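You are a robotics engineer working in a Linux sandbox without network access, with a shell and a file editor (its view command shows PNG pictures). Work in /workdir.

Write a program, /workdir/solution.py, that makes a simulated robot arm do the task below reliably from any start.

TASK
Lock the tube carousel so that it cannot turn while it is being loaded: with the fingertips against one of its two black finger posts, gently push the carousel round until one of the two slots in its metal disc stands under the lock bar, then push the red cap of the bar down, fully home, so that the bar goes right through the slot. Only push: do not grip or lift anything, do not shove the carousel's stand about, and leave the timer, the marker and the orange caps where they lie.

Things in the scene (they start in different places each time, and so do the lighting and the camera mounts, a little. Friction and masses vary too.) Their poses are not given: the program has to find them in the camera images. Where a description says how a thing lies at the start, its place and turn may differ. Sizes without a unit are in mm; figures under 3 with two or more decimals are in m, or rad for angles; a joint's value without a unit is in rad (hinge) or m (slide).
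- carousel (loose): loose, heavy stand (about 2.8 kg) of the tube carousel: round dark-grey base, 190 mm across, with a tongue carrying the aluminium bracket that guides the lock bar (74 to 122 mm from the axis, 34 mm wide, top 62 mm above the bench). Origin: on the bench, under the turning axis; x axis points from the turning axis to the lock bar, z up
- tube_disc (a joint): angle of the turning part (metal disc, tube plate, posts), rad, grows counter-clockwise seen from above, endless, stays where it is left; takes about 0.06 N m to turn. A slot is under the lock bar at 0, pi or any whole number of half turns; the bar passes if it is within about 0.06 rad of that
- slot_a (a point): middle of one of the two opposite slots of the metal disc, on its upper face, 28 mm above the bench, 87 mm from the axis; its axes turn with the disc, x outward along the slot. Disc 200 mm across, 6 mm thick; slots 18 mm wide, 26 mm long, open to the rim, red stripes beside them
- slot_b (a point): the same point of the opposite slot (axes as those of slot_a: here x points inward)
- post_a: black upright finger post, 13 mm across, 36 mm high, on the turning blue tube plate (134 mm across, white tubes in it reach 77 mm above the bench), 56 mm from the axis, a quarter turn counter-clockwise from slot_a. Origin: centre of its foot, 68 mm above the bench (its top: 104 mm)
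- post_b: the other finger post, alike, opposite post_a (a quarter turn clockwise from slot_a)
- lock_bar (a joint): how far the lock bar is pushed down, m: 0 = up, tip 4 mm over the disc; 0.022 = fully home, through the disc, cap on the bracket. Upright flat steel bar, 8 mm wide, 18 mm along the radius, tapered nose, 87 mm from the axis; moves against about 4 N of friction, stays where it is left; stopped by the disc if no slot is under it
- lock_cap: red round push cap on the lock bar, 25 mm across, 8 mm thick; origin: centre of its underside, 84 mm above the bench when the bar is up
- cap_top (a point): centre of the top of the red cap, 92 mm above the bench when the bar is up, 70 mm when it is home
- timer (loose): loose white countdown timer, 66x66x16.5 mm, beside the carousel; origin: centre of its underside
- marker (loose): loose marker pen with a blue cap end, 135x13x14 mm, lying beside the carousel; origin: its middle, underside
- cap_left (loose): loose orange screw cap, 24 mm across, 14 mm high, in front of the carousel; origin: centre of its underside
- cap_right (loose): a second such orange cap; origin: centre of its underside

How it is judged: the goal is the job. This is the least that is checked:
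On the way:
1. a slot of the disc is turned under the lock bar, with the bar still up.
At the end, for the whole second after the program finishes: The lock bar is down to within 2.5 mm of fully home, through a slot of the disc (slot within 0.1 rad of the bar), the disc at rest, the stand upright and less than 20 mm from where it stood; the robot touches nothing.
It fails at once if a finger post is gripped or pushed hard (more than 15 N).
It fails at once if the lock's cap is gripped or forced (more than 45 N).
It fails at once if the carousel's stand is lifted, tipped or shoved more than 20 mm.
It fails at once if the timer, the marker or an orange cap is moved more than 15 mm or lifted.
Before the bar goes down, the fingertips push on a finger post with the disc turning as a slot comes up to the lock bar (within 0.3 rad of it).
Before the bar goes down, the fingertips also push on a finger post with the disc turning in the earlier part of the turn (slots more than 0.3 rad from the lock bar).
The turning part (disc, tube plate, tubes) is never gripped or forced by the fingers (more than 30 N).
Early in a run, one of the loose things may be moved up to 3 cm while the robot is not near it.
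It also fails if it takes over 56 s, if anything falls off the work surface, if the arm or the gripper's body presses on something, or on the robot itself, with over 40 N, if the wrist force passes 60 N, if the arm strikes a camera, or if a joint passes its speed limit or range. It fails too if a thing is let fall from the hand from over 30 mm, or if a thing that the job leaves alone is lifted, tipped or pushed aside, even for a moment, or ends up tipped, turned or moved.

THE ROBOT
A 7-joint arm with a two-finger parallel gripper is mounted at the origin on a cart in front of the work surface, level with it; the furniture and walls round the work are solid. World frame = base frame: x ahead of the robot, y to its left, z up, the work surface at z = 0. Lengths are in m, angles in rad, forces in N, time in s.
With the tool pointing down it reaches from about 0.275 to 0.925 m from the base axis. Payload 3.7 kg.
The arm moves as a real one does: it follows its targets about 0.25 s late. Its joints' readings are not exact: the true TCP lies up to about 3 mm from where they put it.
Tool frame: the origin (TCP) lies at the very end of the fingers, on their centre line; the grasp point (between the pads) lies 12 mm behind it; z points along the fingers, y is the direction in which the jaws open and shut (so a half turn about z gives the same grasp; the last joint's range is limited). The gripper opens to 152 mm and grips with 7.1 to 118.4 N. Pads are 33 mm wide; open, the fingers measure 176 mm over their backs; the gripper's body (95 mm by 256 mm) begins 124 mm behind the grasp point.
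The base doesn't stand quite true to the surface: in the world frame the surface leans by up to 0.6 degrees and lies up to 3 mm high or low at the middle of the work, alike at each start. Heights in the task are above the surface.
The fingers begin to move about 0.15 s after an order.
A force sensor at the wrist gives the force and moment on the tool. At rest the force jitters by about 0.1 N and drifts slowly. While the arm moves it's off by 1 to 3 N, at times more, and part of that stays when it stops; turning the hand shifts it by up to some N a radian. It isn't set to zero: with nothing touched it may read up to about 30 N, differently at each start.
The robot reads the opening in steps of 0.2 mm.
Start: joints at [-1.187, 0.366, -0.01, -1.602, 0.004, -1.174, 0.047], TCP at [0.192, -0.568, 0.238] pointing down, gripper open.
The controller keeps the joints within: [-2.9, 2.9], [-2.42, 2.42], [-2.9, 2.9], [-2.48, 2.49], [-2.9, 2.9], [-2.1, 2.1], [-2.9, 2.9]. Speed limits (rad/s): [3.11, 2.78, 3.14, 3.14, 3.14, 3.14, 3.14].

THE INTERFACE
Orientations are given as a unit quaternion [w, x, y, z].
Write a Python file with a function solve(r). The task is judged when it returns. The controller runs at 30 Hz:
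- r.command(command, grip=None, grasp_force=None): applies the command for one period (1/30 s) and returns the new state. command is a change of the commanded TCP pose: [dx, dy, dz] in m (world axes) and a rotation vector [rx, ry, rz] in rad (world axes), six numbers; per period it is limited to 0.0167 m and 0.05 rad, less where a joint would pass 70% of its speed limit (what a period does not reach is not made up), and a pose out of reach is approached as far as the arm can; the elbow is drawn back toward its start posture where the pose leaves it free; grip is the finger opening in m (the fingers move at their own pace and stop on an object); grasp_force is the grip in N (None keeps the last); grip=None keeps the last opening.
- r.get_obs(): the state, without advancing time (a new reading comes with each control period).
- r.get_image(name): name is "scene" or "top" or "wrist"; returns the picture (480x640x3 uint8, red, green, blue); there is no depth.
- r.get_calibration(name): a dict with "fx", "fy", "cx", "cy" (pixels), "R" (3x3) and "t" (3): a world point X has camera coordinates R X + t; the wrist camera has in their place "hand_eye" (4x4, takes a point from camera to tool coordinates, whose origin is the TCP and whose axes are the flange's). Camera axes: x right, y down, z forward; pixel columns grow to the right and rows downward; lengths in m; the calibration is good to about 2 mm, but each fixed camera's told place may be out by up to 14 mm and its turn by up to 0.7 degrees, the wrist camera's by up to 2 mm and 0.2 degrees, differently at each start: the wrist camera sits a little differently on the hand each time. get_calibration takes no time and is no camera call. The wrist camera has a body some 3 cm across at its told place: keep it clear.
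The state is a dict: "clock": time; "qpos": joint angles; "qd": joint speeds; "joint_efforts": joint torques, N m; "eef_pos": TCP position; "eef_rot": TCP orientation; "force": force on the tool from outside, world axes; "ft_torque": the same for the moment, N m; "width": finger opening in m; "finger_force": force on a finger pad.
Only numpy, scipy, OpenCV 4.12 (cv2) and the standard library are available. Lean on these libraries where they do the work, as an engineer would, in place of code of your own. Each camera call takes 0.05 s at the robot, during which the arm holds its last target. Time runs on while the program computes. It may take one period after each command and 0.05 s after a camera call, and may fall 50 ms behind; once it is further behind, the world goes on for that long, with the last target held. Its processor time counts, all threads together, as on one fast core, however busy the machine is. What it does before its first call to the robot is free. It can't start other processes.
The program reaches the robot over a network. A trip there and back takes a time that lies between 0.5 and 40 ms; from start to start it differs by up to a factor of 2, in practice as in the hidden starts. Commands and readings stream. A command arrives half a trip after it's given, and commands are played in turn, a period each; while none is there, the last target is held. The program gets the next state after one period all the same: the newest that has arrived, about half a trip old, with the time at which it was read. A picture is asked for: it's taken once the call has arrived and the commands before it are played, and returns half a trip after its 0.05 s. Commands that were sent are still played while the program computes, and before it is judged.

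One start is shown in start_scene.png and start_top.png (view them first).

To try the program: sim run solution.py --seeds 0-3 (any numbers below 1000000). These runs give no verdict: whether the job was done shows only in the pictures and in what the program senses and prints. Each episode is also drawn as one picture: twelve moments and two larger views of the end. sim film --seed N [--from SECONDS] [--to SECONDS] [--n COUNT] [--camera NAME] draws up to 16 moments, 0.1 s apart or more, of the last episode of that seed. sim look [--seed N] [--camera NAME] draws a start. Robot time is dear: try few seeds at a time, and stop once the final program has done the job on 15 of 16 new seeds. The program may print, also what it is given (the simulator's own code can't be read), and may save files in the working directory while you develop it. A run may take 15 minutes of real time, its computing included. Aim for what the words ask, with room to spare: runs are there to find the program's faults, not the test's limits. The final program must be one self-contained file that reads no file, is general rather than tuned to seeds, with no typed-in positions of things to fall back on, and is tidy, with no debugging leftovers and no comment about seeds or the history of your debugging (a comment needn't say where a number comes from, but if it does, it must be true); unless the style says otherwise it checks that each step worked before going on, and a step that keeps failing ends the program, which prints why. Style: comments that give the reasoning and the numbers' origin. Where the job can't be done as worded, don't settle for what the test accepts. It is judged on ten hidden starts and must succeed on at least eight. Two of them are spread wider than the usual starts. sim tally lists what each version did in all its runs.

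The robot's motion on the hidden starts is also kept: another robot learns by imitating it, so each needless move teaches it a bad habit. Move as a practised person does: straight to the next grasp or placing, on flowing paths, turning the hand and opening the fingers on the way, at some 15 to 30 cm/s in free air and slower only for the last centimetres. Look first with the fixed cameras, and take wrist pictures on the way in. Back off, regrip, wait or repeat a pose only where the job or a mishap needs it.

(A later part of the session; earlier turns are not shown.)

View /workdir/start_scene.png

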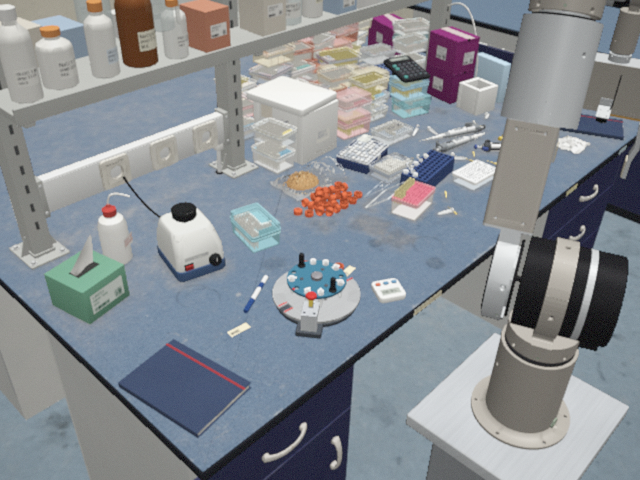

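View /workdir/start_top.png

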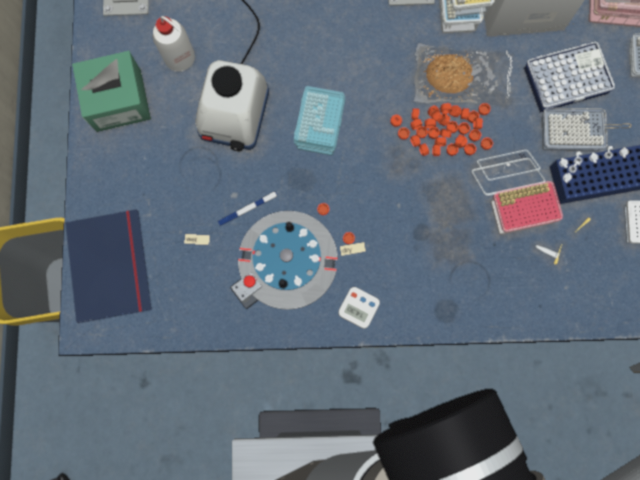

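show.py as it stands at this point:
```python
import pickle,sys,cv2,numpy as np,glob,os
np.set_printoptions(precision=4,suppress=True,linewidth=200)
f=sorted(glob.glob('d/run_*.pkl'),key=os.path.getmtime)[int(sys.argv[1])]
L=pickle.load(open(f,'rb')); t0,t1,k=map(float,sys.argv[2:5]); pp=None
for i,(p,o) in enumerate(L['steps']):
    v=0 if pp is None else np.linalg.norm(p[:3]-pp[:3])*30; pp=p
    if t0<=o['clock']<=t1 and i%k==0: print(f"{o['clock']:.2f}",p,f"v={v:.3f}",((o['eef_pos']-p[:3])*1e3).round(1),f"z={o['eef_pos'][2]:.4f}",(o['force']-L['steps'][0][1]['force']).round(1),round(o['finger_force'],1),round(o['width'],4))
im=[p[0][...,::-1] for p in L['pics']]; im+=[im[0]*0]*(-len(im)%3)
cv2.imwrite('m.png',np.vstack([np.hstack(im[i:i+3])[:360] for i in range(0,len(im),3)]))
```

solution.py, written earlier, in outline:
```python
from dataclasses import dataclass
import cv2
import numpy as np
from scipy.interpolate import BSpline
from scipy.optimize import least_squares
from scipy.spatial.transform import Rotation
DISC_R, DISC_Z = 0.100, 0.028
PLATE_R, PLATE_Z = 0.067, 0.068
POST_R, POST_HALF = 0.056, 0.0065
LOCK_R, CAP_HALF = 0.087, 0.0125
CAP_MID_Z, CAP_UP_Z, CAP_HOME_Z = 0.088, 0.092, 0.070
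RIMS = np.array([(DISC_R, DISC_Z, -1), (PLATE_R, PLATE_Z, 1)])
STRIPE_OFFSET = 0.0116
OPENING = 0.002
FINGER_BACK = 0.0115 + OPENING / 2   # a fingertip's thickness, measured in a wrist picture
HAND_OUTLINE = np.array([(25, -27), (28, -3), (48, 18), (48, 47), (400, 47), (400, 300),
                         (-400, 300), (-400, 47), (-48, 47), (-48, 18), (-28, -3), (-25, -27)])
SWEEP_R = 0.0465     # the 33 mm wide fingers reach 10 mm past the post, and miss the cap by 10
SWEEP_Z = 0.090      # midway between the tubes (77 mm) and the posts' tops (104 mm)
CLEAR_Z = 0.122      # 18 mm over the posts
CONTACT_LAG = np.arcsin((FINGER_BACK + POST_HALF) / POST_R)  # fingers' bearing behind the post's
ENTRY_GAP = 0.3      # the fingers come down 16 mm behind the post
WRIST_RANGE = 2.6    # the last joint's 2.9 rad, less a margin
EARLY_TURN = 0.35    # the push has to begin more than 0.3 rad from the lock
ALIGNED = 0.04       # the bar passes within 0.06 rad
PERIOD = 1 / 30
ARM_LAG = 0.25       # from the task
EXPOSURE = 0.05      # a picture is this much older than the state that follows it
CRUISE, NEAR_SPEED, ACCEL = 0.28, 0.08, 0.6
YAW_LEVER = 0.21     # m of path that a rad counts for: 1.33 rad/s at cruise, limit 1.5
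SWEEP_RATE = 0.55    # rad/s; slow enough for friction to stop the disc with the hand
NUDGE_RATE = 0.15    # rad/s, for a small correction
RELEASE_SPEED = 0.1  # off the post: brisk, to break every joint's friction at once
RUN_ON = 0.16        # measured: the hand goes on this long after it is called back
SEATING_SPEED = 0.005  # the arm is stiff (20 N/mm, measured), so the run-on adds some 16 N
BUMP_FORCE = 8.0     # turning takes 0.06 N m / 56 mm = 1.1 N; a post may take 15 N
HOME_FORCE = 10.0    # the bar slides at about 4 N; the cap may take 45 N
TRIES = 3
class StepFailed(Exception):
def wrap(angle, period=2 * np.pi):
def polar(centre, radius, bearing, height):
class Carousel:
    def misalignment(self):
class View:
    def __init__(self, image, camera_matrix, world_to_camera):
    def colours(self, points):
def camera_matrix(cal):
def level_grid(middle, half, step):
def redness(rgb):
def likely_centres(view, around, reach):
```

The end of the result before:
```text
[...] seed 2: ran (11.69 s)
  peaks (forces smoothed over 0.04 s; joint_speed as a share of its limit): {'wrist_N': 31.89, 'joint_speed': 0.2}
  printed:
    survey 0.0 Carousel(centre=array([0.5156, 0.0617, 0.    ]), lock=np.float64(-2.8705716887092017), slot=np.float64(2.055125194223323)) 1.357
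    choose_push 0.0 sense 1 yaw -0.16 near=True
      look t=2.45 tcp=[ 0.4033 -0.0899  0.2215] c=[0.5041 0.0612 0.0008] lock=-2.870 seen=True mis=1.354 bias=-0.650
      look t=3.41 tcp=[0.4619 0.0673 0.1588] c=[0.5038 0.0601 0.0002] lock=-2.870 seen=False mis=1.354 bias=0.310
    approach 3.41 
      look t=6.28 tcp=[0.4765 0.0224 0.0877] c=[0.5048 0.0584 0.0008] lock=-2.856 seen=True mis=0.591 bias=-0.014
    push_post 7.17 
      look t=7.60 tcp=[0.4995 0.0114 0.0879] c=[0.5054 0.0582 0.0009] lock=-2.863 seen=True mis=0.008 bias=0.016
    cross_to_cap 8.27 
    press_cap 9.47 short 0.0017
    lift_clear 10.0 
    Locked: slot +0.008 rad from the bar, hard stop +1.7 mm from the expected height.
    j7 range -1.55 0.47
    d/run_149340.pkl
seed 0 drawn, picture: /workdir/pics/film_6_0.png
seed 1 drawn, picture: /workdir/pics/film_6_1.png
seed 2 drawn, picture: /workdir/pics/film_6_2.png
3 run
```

```bash
cd /workdir; python3 show.py -2 2.2 4.6 2 | cut -c1-110; echo; python3 show.py -1 6.8 11 1 | cut -c1-115; cat > stop.py <<'E'
import solution as S,pickle,numpy as np,glob,os,sys
np.set_printoptions(precision=3,suppress=True,linewidth=200)
for f in sorted(glob.glob('d/run_*.pkl'),key=os.path.getmtime)[-int(sys.argv[1]):]:
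    L=pickle.load(open(f,'rb')); t=[m[1] for m in L['marks'] if m[0]=='push_post'][0]
    st=L['steps']; i=[k for k,(p,o) in enumerate(st) if o['clock']==t][0]; s=np.sign(st[i-1][0][3]-st[i-2][0][3])
    a=[]
    for p,o in st[i-24:i+12]:
        F=np.eye(4);F[:3,:3]=S.rotation_of(o).as_matrix();F[:3,3]=o['eef_pos']; a.append(s*S.pushed_post(L['car']['centre'],F,s))
    a=np.unwrap(a); print(f,'rate',(np.diff(a)*30)[::2].round(2),'runon',round(a.max()-a[23],3))
E
python3 stop.py 3
```

View /workdir/m.png

```text
2.23 [ 0.4124 -0.0699  0.2091  0.3518] v=0.280 [-27.1 -68.6  14. ] z=0.2231 [ 3.8  4.1 -0.7] 0.0 0.0019
2.29 [ 0.4198 -0.0532  0.205   0.4052] v=0.280 [-26.4 -68.   17.2] z=0.2222 [2.3 3.5 1.8] 0.0 0.0019
2.36 [ 0.4271 -0.0368  0.2001  0.458 ] v=0.280 [-25.8 -67.   20.6] z=0.2207 [0.3 3.2 1.5] 0.0 0.0019
2.49 [ 0.4343 -0.0209  0.1948  0.5094] v=0.266 [-17.8 -47.6  19.3] z=0.2142 [1.7 4.7 0.2] 0.0 0.0019
2.56 [ 0.4413 -0.0074  0.1911  0.5567] v=0.225 [-18.9 -46.2  19. ] z=0.2101 [ 1.1  5.9 -1.8] 0.0 0.0019
2.62 [0.448  0.0035 0.1888 0.5985] v=0.185 [-21.1 -45.   17.6] z=0.2064 [0.7 4.1 1.7] 0.0 0.0019
2.69 [0.454  0.012  0.1876 0.6336] v=0.145 [-23.3 -42.   14.8] z=0.2024 [0.5 2.3 1.4] 0.0 0.0019
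2.76 [0.4587 0.018  0.1871 0.6606] v=0.105 [-25.1 -36.7  10.8] z=0.1979 [-1.8  3.   1.4] 0.0 0.0019
2.83 [0.4625 0.0226 0.1848 0.6818] v=0.096 [-24.9 -30.8   9.7] z=0.1945 [-0.6  3.4  0.3] 0.0 0.0019
2.89 [0.4658 0.0266 0.1798 0.7002] v=0.114 [-22.5 -25.5  12.6] z=0.1925 [-1.   4.8  0.2] 0.0 0.0019
2.96 [0.4686 0.03   0.1715 0.7159] v=0.153 [-19.1 -21.2  19.3] z=0.1908 [-1.9  2.7  0.6] 0.0 0.0019
3.02 [0.4707 0.0326 0.1598 0.7276] v=0.193 [-14.8 -16.4  28.3] z=0.1880 [0.7 2.5 1.2] 0.0 0.0019
3.09 [0.4719 0.0341 0.1464 0.7343] v=0.194 [-10.5 -10.9  36.8] z=0.1831 [-0.   4.5 -0.5] 0.0 0.0019
3.16 [0.4724 0.0346 0.1355 0.7369] v=0.153 [-6.5 -6.7 40.4] z=0.1759 [0.1 3.4 0.4] 0.0 0.0019
3.23 [0.4725 0.0348 0.1273 0.7377] v=0.113 [-0.8 -3.6 40.4] z=0.1677 [ 1.1  4.1 -0.8] 0.0 0.0019
3.29 [0.4725 0.0348 0.1234 0.7378] v=0.022 [ 3.9 -1.2 34.9] z=0.1583 [ 1.9  4.8 -0.4] 0.0 0.0019
3.42 [0.4725 0.0345 0.1181 0.7374] v=0.080 [ 5.   1.7 21.6] z=0.1397 [ 1.7  4.5 -0.8] 0.0 0.0019
3.49 [0.4723 0.0335 0.1128 0.7363] v=0.080 [ 4.   2.5 20.3] z=0.1332 [-0.1  3.2 -1.6] 0.0 0.0019
3.56 [0.4722 0.0322 0.1077 0.7348] v=0.080 [ 3.3  3.3 20.4] z=0.1281 [-0.5  3.6 -0.7] 0.0 0.0019
3.62 [0.472  0.0311 0.104  0.7334] v=0.036 [ 3.   3.7 19.3] z=0.1233 [ 0.3  3.3 -1.1] 0.0 0.0019
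3.69 [0.4717 0.0314 0.0997 0.7243] v=0.059 [ 2.7  2.4 18.6] z=0.1183 [-0.8  3.2 -0.9] 0.0 0.0019
3.76 [0.471  0.0322 0.0967 0.7029] v=0.044 [ 2.6  0.5 16.6] z=0.1133 [ 0.5  3.8 -0.8] 0.0 0.0019
3.83 [0.4701 0.0334 0.0947 0.6693] v=0.038 [ 3.  -1.6 13.9] z=0.1085 [ 0.   3.3 -0.8] 0.0 0.0019
3.89 [0.469  0.0348 0.0932 0.6326] v=0.032 [ 3.4 -3.4 11.1] z=0.1043 [-0.6  3.  -0.2] 0.0 0.0019
3.96 [0.468  0.0362 0.0923 0.5959] v=0.029 [ 3.8 -5.1  8.6] z=0.1009 [-0.8  3.4 -1.5] 0.0 0.0019
4.03 [0.4671 0.0376 0.0916 0.5593] v=0.027 [ 4.1 -6.6  6.7] z=0.0982 [-1.4  3.7 -0.7] 0.0 0.0019
4.09 [0.4662 0.039  0.0911 0.5226] v=0.026 [ 4.5 -7.7  5.2] z=0.0963 [ 0.3  3.3 -0.9] 0.0 0.0019
4.16 [0.4654 0.0405 0.0907 0.4859] v=0.026 [ 4.4 -8.   4. ] z=0.0948 [0.4 3.4 0.4] 0.0 0.0019
4.22 [0.4646 0.0421 0.0905 0.4493] v=0.026 [ 4.2 -8.2  3.2] z=0.0937 [ 0.5  2.7 -0.8] 0.0 0.0019
4.29 [0.4639 0.0436 0.0904 0.4126] v=0.026 [ 3.8 -8.3  2.4] z=0.0928 [0.5 3.5 0.4] 0.0 0.0019
4.36 [0.4633 0.0452 0.0902 0.3759] v=0.026 [ 3.1 -8.6  1.8] z=0.0920 [1.  3.  0.9] 0.0 0.0019
4.42 [0.4627 0.0468 0.0902 0.3393] v=0.026 [ 2.3 -8.8  1.2] z=0.0913 [0.2 2.  0.8] 0.0 0.0019
4.49 [0.4621 0.0484 0.0901 0.3026] v=0.026 [ 1.2 -9.   0.6] z=0.0907 [0.4 3.7 0.6] 0.0 0.0019
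4.56 [0.4617 0.05   0.0901 0.2659] v=0.026 [ 0.4 -9.5  0.1] z=0.0902 [2.  2.3 1.1] 0.7 0.0019

6.81 [0.5005 0.0137 0.0902 1.5017] v=0.026 [-11.7   1.4  -2.5] z=0.0877 [-0.3  2.1  0.7] 0.6 0.0019
6.84 [0.5014 0.0137 0.0902 1.52  ] v=0.026 [-11.7   1.1  -2.5] z=0.0877 [-1.1  1.2  0.2] 0.6 0.0019
6.88 [0.5022 0.0136 0.0902 1.5384] v=0.026 [-11.8   0.9  -2.5] z=0.0877 [-1.7  0.   1.3] 0.6 0.0019
6.91 [0.5031 0.0136 0.0902 1.5567] v=0.026 [-11.9   0.7  -2.5] z=0.0877 [-3.  -0.1  0.5] 0.6 0.0019
6.94 [0.5039 0.0136 0.0902 1.575 ] v=0.026 [-12.    0.5  -2.5] z=0.0877 [-1.9 -0.   0.4] 0.6 0.0019
6.97 [0.5048 0.0136 0.0902 1.5934] v=0.026 [-12.    0.3  -2.5] z=0.0877 [-2.9 -1.1 -0.4] 0.6 0.0019
7.01 [0.5057 0.0136 0.0902 1.6117] v=0.026 [-12.    0.2  -2.5] z=0.0877 [-1.8 -0.8  0.1] 0.6 0.0019
7.04 [0.5065 0.0137 0.0902 1.63  ] v=0.026 [-12.    0.   -2.5] z=0.0877 [-2.3  0.3 -0.1] 0.6 0.0019
7.08 [0.5074 0.0137 0.0902 1.6484] v=0.026 [-12.   -0.1  -2.5] z=0.0877 [-2.1 -0.5 -0.5] 0.6 0.0019
7.11 [0.5082 0.0138 0.0902 1.6667] v=0.026 [-11.9  -0.3  -2.5] z=0.0877 [-1.7 -0.3  0.7] 0.6 0.0019
7.14 [0.5091 0.0139 0.0902 1.685 ] v=0.026 [-11.9  -0.4  -2.5] z=0.0877 [-0.4 -0.4  0.7] 0.6 0.0019
7.17 [0.5095 0.0139 0.0902 1.6939] v=0.012 [-11.5  -0.4  -2.5] z=0.0877 [-1.7 -0.4  0. ] 0.6 0.0019
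7.21 [0.5062 0.0135 0.0902 1.6939] v=0.098 [-7.4 -0.  -2.5] z=0.0877 [-2.2 -0.3  0.4] 0.6 0.0019
7.24 [0.5037 0.0132 0.0902 1.6939] v=0.075 [-4.   0.3 -2.5] z=0.0877 [-2.1 -1.2  0.5] 0.5 0.0019
7.28 [0.5019 0.013  0.0902 1.6939] v=0.056 [-1.3  0.6 -2.5] z=0.0877 [-1.8 -1.8  1.5] 0.5 0.0019
7.31 [0.5007 0.0129 0.0903 1.6939] v=0.036 [ 0.5  0.8 -2.6] z=0.0877 [-1.  -0.3  0.6] 0.3 0.0019
7.34 [0.4997 0.0127 0.0909 1.6939] v=0.034 [ 1.7  1.  -3.3] z=0.0876 [-1.6  0.5 -0.1] 0.2 0.0019
7.38 [0.4989 0.0126 0.0923 1.6939] v=0.049 [ 2.5  1.1 -4.7] z=0.0876 [-2.2  0.1  0.3] 0.6 0.0019
7.41 [0.4982 0.0126 0.0945 1.6939] v=0.069 [ 3.1  1.2 -6.9] z=0.0876 [-2.3 -1.1 -0.1] 0.7 0.0019
7.44 [0.4978 0.0125 0.0974 1.6939] v=0.089 [ 3.6  1.2 -9.8] z=0.0876 [-1.6  0.2 -0. ] 0.4 0.0019
7.47 [0.4976 0.0125 0.101  1.6939] v=0.109 [  3.7   0.7 -13.4] z=0.0876 [-1.3  1.1  0.1] 0.1 0.0019
7.51 [0.4975 0.0125 0.1038 1.6939] v=0.084 [  3.5  -0.2 -16.2] z=0.0876 [ 0.6  0.4 -0.5] 0.0 0.0019
7.54 [0.4972 0.0126 0.1061 1.6939] v=0.068 [  2.8  -1.1 -18.3] z=0.0877 [-0.5 -0.  -1. ] 0.0 0.0019
7.63 [0.4961 0.0129 0.1081 1.6939] v=0.069 [ -0.7  -2.5 -17.3] z=0.0908 [-2.  -0.3 -1.3] 0.0 0.0019
7.67 [0.4945 0.0133 0.11   1.6939] v=0.077 [  0.4  -3.2 -16.9] z=0.0931 [-1.4  0.2 -0.6] 0.0 0.0019
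7.70 [0.4919 0.014  0.1117 1.6939] v=0.094 [  3.1  -4.  -16.1] z=0.0956 [-1.4  0.3 -0.7] 0.0 0.0019
7.73 [0.4886 0.015  0.1133 1.6939] v=0.114 [  6.8  -4.8 -15.1] z=0.0982 [-1.3 -0.1 -0.6] 0.0 0.0019
7.77 [0.4845 0.0161 0.1145 1.6939] v=0.134 [ 11.2  -5.7 -13.9] z=0.1006 [-1.7  0.5 -0.1] 0.0 0.0019
7.80 [0.4796 0.0175 0.1155 1.6939] v=0.154 [ 16.   -6.7 -12.6] z=0.1029 [-0.9  0.2  0.7] 0.0 0.0019
7.83 [0.474  0.0191 0.1162 1.6939] v=0.174 [ 20.9  -7.8 -11.2] z=0.1050 [-0.9 -1.5 -0.2] 0.0 0.0019
7.87 [0.4678 0.0208 0.1166 1.6939] v=0.194 [26.3 -8.9 -9.4] z=0.1072 [-2.4 -0.3 -0.5] 0.0 0.0019
7.90 [0.461  0.0227 0.1168 1.6939] v=0.214 [ 32.7 -10.   -7.2] z=0.1096 [-3.  -1.3 -0.7] 0.0 0.0019
7.93 [0.4538 0.0247 0.1167 1.6939] v=0.223 [ 39.7 -10.9  -4.5] z=0.1122 [ 0.8 -0.5  1.2] 0.0 0.0019
7.97 [0.4474 0.0265 0.1164 1.6939] v=0.201 [ 44.7 -11.5  -2.1] z=0.1143 [ 2.  -0.7  1.6] 0.0 0.0019
8.00 [0.4416 0.0282 0.1159 1.6939] v=0.181 [ 46.9 -11.8  -0.1] z=0.1158 [1.5 0.2 2.1] 0.0 0.0019
8.03 [0.4364 0.0296 0.1151 1.6939] v=0.161 [ 46.7 -11.9   1.6] z=0.1167 [0.2 0.8 1.2] 0.0 0.0019
8.07 [0.432  0.0308 0.1141 1.6939] v=0.141 [ 44.6 -11.7   3.1] z=0.1172 [-1.1  0.9  2.1] 0.0 0.0019
8.10 [0.4283 0.0319 0.1129 1.6939] v=0.121 [ 41.  -11.3   4.6] z=0.1175 [ 0.8 -0.1  2.9] 0.0 0.0019
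8.13 [0.4254 0.0327 0.1113 1.6939] v=0.101 [ 36.7 -10.7   6.3] z=0.1176 [-2.5  0.4  0.8] 0.0 0.0019
8.17 [0.4234 0.0333 0.1097 1.6939] v=0.081 [32.5 -9.7  8. ] z=0.1177 [-1.8 -1.1  0.2] 0.0 0.0019
8.20 [0.4221 0.0336 0.1079 1.6939] v=0.067 [28.4 -8.5  9.8] z=0.1177 [-1.7 -0.1  0.8] 0.0 0.0019
8.23 [0.4214 0.0338 0.1059 1.6939] v=0.062 [24.2 -7.2 11.5] z=0.1174 [-2.3  0.5  1. ] 0.0 0.0019
8.27 [0.4213 0.0338 0.1048 1.6939] v=0.035 [20.  -5.9 12.1] z=0.1169 [-2.6  0.6  0. ] 0.0 0.0019
8.30 [0.4213 0.0338 0.1021 1.6939] v=0.080 [16.2 -4.7 13.9] z=0.1160 [-2.2  1.4  0.7] 0.0 0.0019
8.33 [0.4213 0.0338 0.0995 1.6939] v=0.080 [12.9 -3.6 15.3] z=0.1148 [-1.8  0.7  0.8] 0.0 0.0019
8.37 [0.4213 0.0338 0.0968 1.6939] v=0.080 [10.1 -2.8 16.6] z=0.1134 [-2.5  0.6  0.6] 0.0 0.0019
8.40 [0.4213 0.0338 0.0941 1.6939] v=0.080 [ 7.8 -2.1 17.6] z=0.1117 [-1.3  0.7  0.2] 0.0 0.0019
8.43 [0.4213 0.0338 0.0915 1.6939] v=0.080 [ 6.1 -1.6 18.8] z=0.1102 [-1.2 -0.2 -0.7] 0.0 0.0019
8.47 [0.4213 0.0338 0.0888 1.6939] v=0.080 [ 5.1 -1.2 20.1] z=0.1089 [-0.5 -0.4 -0.6] 0.0 0.0019
8.50 [0.4213 0.0338 0.0861 1.6939] v=0.080 [ 4.6 -1.  21.6] z=0.1077 [-1.  -0.4  0.6] 0.0 0.0019
8.53 [0.4213 0.0338 0.0835 1.6939] v=0.079 [ 4.2 -0.8 22.7] z=0.1062 [-0.7  0.6  1.1] 0.0 0.0019
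8.57 [0.4213 0.0338 0.0814 1.6939] v=0.063 [ 4.  -0.6 22.9] z=0.1042 [-1.  -0.1  0.2] 0.0 0.0019
8.60 [0.4213 0.0338 0.0797 1.6939] v=0.051 [ 3.6 -0.6 22.1] z=0.1018 [-0.4  0.2 -0.2] 0.0 0.0019
8.63 [0.4213 0.0338 0.0783 1.6939] v=0.041 [ 3.2 -0.5 20.7] z=0.0990 [-0.6 -0.3 -0. ] 0.0 0.0019
8.67 [0.4213 0.0338 0.0772 1.6939] v=0.032 [ 2.6 -0.5 18.8] z=0.0960 [-0.5  0.9  0. ] 0.0 0.0019
8.70 [0.4213 0.0338 0.0764 1.6939] v=0.026 [ 2.3 -0.5 16.7] z=0.0931 [0.6 0.1 3.9] 2.0 0.0019
8.73 [0.4213 0.0338 0.0757 1.6939] v=0.021 [ 2.3 -0.5 14.7] z=0.0903 [ 2.1 -0.2  2.2] 2.0 0.0019
8.77 [0.4213 0.0338 0.0751 1.6939] v=0.017 [ 2.2 -0.5 12.6] z=0.0878 [ 1.2 -0.1  2.8] 1.9 0.0019
8.80 [0.4213 0.0338 0.0747 1.6939] v=0.013 [ 2.1 -0.5 10.8] z=0.0855 [ 2.4 -0.4  4. ] 1.8 0.0019
8.83 [0.4213 0.0338 0.0743 1.6939] v=0.011 [ 2.  -0.5  9.2] z=0.0835 [ 2.2 -0.7  3.8] 1.8 0.0019
8.87 [0.4213 0.0338 0.0741 1.6939] v=0.009 [ 1.9 -0.5  7.7] z=0.0818 [2.7 0.1 3.9] 1.8 0.0019
8.90 [0.4213 0.0338 0.0738 1.6939] v=0.007 [ 1.6 -0.5  6.5] z=0.0804 [2.7 0.6 3.5] 1.7 0.0019
8.93 [0.4213 0.0338 0.0736 1.6939] v=0.005 [ 1.3 -0.5  5.5] z=0.0791 [2.4 0.6 3. ] 1.7 0.0019
8.97 [0.4213 0.0338 0.0735 1.6939] v=0.005 [ 1.1 -0.5  4.7] z=0.0782 [2.2 0.3 2.7] 1.7 0.0019
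9.00 [0.4213 0.0338 0.0733 1.6939] v=0.005 [ 0.9 -0.5  4.1] z=0.0774 [1.9 0.5 3.4] 1.7 0.0019
9.03 [0.4213 0.0338 0.0731 1.6939] v=0.005 [ 0.8 -0.5  3.6] z=0.0767 [2.  0.4 3.1] 1.7 0.0019
9.07 [0.4213 0.0338 0.073  1.6939] v=0.005 [ 0.8 -0.4  3.2] z=0.0762 [ 2.8 -0.   3.3] 1.7 0.0019
9.10 [0.4213 0.0338 0.0728 1.6939] v=0.005 [ 0.8 -0.5  3. ] z=0.0758 [2.7 0.3 3.6] 1.7 0.0019
9.13 [0.4213 0.0338 0.0726 1.6939] v=0.005 [ 0.7 -0.5  2.8] z=0.0754 [ 2.5 -0.   3.1] 1.7 0.0019
9.17 [0.4213 0.0338 0.0725 1.6939] v=0.005 [ 0.5 -0.5  2.6] z=0.0751 [ 2.6 -0.2  3.2] 1.7 0.0019
9.20 [0.4213 0.0338 0.0723 1.6939] v=0.005 [ 0.3 -0.5  2.5] z=0.0748 [2.7 0.5 3.1] 1.8 0.0019
9.23 [0.4213 0.0338 0.0721 1.6939] v=0.005 [ 0.1 -0.5  2.3] z=0.0745 [2.7 0.5 3.2] 1.8 0.0019
9.27 [0.4213 0.0338 0.072  1.6939] v=0.005 [ 0.  -0.5  2.2] z=0.0742 [2.8 0.2 3.1] 1.8 0.0019
9.30 [0.4213 0.0338 0.0718 1.6939] v=0.005 [-0.2 -0.5  2.1] z=0.0739 [3.  0.2 3.4] 1.8 0.0019
9.33 [0.4213 0.0338 0.0716 1.6939] v=0.005 [-0.4 -0.5  2. ] z=0.0736 [3.  0.4 3.5] 1.8 0.0019
9.37 [0.4213 0.0338 0.0715 1.6939] v=0.005 [-0.6 -0.6  1.9] z=0.0734 [2.9 0.9 3.6] 1.9 0.0022
9.40 [0.4213 0.0338 0.0713 1.6939] v=0.005 [-0.9 -0.6  1.8] z=0.0731 [2.9 0.9 3.8] 1.9 0.0022
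9.43 [0.4213 0.0338 0.0711 1.6939] v=0.005 [-1.  -0.6  1.7] z=0.0728 [3.2 1.2 7.9] 4.1 0.0022
9.47 [0.4213 0.0338 0.071  1.6939] v=0.005 [-1.  -0.6  1.7] z=0.0727 [ 3.4  1.3 17.7] 9.1 0.0022
9.50 [0.4213 0.0338 0.075  1.6939] v=0.120 [-1.  -0.7 -2.5] z=0.0725 [ 3.5  1.6 25.8] 13.1 0.0022
9.53 [0.4213 0.0338 0.0796 1.6939] v=0.140 [-1.  -0.7 -7.2] z=0.0724 [ 3.6  1.8 31.6] 15.8 0.0022
9.57 [0.4213 0.0338 0.085  1.6939] v=0.160 [ -1.1  -0.7 -12.6] z=0.0724 [ 4.4  2.3 34.5] 17.4 0.0022
9.60 [0.4213 0.0338 0.091  1.6939] v=0.180 [ -1.2  -0.8 -18.6] z=0.0724 [ 6.   2.1 30.6] 15.4 0.0022
9.63 [0.4213 0.0338 0.0976 1.6939] v=0.200 [ -1.2  -0.7 -25.1] z=0.0725 [ 5.7  1.6 22.4] 11.4 0.0022
9.67 [0.4213 0.0338 0.1042 1.6939] v=0.196 [ -1.1  -0.6 -31.5] z=0.0727 [ 5.6  1.3 10.1] 5.1 0.0022
9.70 [0.4213 0.0338 0.11   1.6939] v=0.175 [ -2.4  -0.7 -36.9] z=0.0731 [ 3.5 -0.2 -0.4] 0.3 0.0022
9.73 [0.4213 0.0338 0.1152 1.6939] v=0.155 [ -5.5  -1.1 -40.9] z=0.0743 [-0.8 -0.8 -2.5] 0.0 0.0019
9.77 [0.4213 0.0338 0.1197 1.6939] v=0.135 [ -8.   -1.5 -43.1] z=0.0766 [-2.8 -0.6 -3. ] 0.0 0.0019
9.80 [0.4213 0.0338 0.1235 1.6939] v=0.115 [ -9.   -1.8 -43.4] z=0.0801 [-2.1 -0.8 -2.1] 0.0 0.0019
9.83 [0.4213 0.0338 0.1267 1.6939] v=0.095 [ -9.   -1.8 -42.2] z=0.0845 [-0.8  0.1 -1.8] 0.0 0.0019
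9.87 [0.4213 0.0338 0.1292 1.6939] v=0.075 [ -8.5  -1.8 -39.8] z=0.0894 [-1.4  0.5 -1. ] 0.0 0.0019
9.90 [0.4213 0.0338 0.131  1.6939] v=0.055 [ -7.9  -1.7 -36.6] z=0.0944 [-1.  -0.5  0. ] 0.0 0.0019
9.93 [0.4213 0.0338 0.1322 1.6939] v=0.035 [ -7.4  -1.6 -32.8] z=0.0993 [-1.2 -0.9  0.1] 0.0 0.0019
9.97 [0.4213 0.0338 0.1328 1.6939] v=0.020 [ -7.   -1.6 -28.9] z=0.1040 [-1.2 -0.8  2.2] 0.0 0.0019
10.00 [0.4213 0.0338 0.1329 1.6939] v=0.003 [ -6.6  -1.5 -24.7] z=0.1082 [-2.   0.7  2.2] 0.0 0.0019
10.03 [0.4213 0.0338 0.1329 1.6939] v=0.000 [ -6.4  -1.5 -20.9] z=0.1120 [-1.9  1.4  1.1] 0.0 0.0019
10.07 [0.4213 0.0338 0.1329 1.6939] v=0.000 [ -6.   -1.4 -17.4] z=0.1156 [-1.7 -0.2  1.9] 0.0 0.0019
10.10 [0.4213 0.0338 0.1329 1.6939] v=0.000 [ -5.3  -1.3 -14.1] z=0.1188 [-0.6 -0.4  0.1] 0.0 0.0019
10.13 [0.4213 0.0338 0.1329 1.6939] v=0.000 [ -4.5  -1.2 -11.3] z=0.1216 [-0.9 -0.6  0.7] 0.0 0.0019
10.17 [0.4213 0.0338 0.1329 1.6939] v=0.000 [-3.7 -1.1 -8.9] z=0.1240 [-0.7 -0.1  1. ] 0.0 0.0019
10.20 [0.4213 0.0338 0.1329 1.6939] v=0.000 [-3. -1. -7.] z=0.1260 [-1.5 -0.5  0.7] 0.0 0.0019
10.23 [0.4213 0.0338 0.1329 1.6939] v=0.000 [-2.4 -0.9 -5.4] z=0.1275 [-1.5 -0.4  0.9] 0.0 0.0019
10.27 [0.4213 0.0338 0.1329 1.6939] v=0.000 [-2.  -0.8 -4.2] z=0.1288 [-0.9 -0.4  0.4] 0.0 0.0019
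10.30 [0.4213 0.0338 0.1329 1.6939] v=0.000 [-1.7 -0.7 -3.2] z=0.1297 [-0.6 -0.1 -0.2] 0.0 0.0019
10.33 [0.4213 0.0338 0.1329 1.6939] v=0.000 [-1.5 -0.7 -2.5] z=0.1304 [-0.8  0.1 -0.1] 0.0 0.0019
d/run_149331.pkl rate [ 0.47  0.4   0.42  0.47  0.5   0.53  0.52  0.54  0.54  0.55  0.53  0.55  0.54  0.55  0.11  0.01 -0.   -0.61] runon 0.094
d/run_149335.pkl rate [ 0.36  0.38  0.42  0.45  0.49  0.5   0.51  0.5   0.52  0.53  0.53  0.54  0.53  0.53  0.15  0.02 -0.08 -0.43] runon 0.091
d/run_149340.pkl rate [ 0.43  0.43  0.47  0.53  0.58  0.55  0.55  0.55  0.52  0.54  0.57  0.56  0.56  0.57  0.2   0.04 -0.02 -0.65] runon 0.102
```

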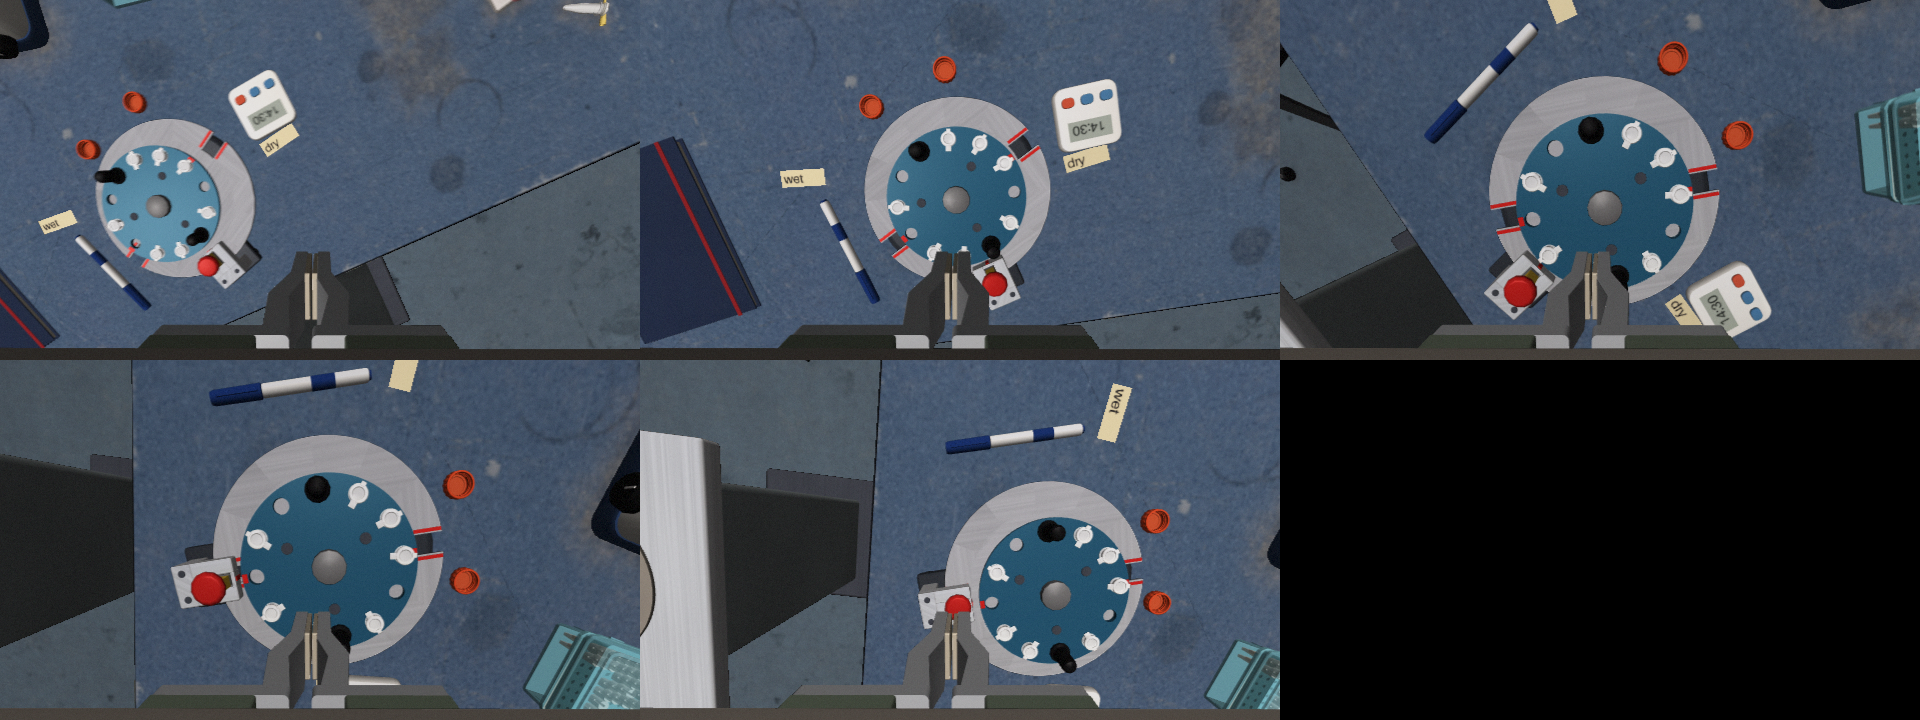

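```bash
cd /workdir; cat > pm.py <<'E'
import numpy as np
def run(K,m,floor,err,off,z0,c0,tau=.135,d=3):
    cmd=[c0+.08/30*k for k in range(d+1,0,-1)]; z=z0; t=0; vt=None
    while True:
        sp=np.clip(K*(z+off-m),floor,.08); cmd.append(cmd[-1]-sp/30)
        v=(cmd[-1-d]-z)*(1-np.exp(-1/30/tau))*30; z+=v/30; t+=1/30
        if vt is None and z+off<.022: vt=-v
        if z+off<err: return round(t,2),round(-v*1e3,1),round(vt*1e3)
for K,m,fl in [(1.5,0,.003),(1.8,0,.003),(1.8,.001,.003),(2,.001,.003),(2,.002,.003),(2.3,.002,.003)]:
    print(K,m,fl,[run(K,m,fl,e,0,z0,.034) for z0 in (.047,.06) for e in (-.001,0,.001,.002)])
E
python3 pm.py
```

```text
1.5 0 0.003 [(2.03, np.float64(3.0), 52), (1.7, np.float64(3.2), 52), (1.43, np.float64(4.5), 52), (1.27, np.float64(7.5), 52), (1.9, np.float64(3.0), 58), (1.6, np.float64(3.2), 58), (1.33, np.float64(4.8), 58), (1.17, np.float64(8.3), 58)]
1.8 0 0.003 [(1.4, np.float64(3.6), 63), (1.17, np.float64(6.3), 63), (1.03, np.float64(11.4), 63), (0.97, np.float64(15.0), 63), (1.27, np.float64(4.2), 70), (1.1, np.float64(7.3), 70), (1.0, np.float64(11.7), 70), (0.93, np.float64(15.8), 70)]
1.8 0.001 0.003 [(1.7, np.float64(3.1), 61), (1.4, np.float64(3.5), 61), (1.17, np.float64(6.0), 61), (1.03, np.float64(10.9), 61), (1.57, np.float64(3.1), 69), (1.27, np.float64(4.1), 69), (1.07, np.float64(7.9), 69), (0.97, np.float64(12.9), 69)]
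2 0.001 0.003 [(1.3, np.float64(3.8), 66), (1.1, np.float64(6.5), 66), (0.97, np.float64(12.4), 66), (0.9, np.float64(17.2), 66), (1.2, np.float64(4.5), 74), (1.03, np.float64(8.1), 74), (0.93, np.float64(13.7), 74), (0.87, np.float64(19.2), 74)]
2 0.002 0.003 [(1.6, np.float64(3.1), 65), (1.3, np.float64(3.7), 65), (1.1, np.float64(6.2), 65), (0.97, np.float64(11.7), 65), (1.43, np.float64(3.2), 72), (1.17, np.float64(4.7), 72), (1.0, np.float64(9.0), 72), (0.93, np.float64(12.8), 72)]
2.3 0.002 0.003 [(1.13, np.float64(5.0), 73), (0.97, np.float64(10.0), 73), (0.9, np.float64(14.5), 73), (0.83, np.float64(21.2), 73), (1.03, np.float64(7.2), 78), (0.93, np.float64(11.7), 78), (0.87, np.float64(17.3), 78), (0.8, np.float64(25.0), 78)]
```

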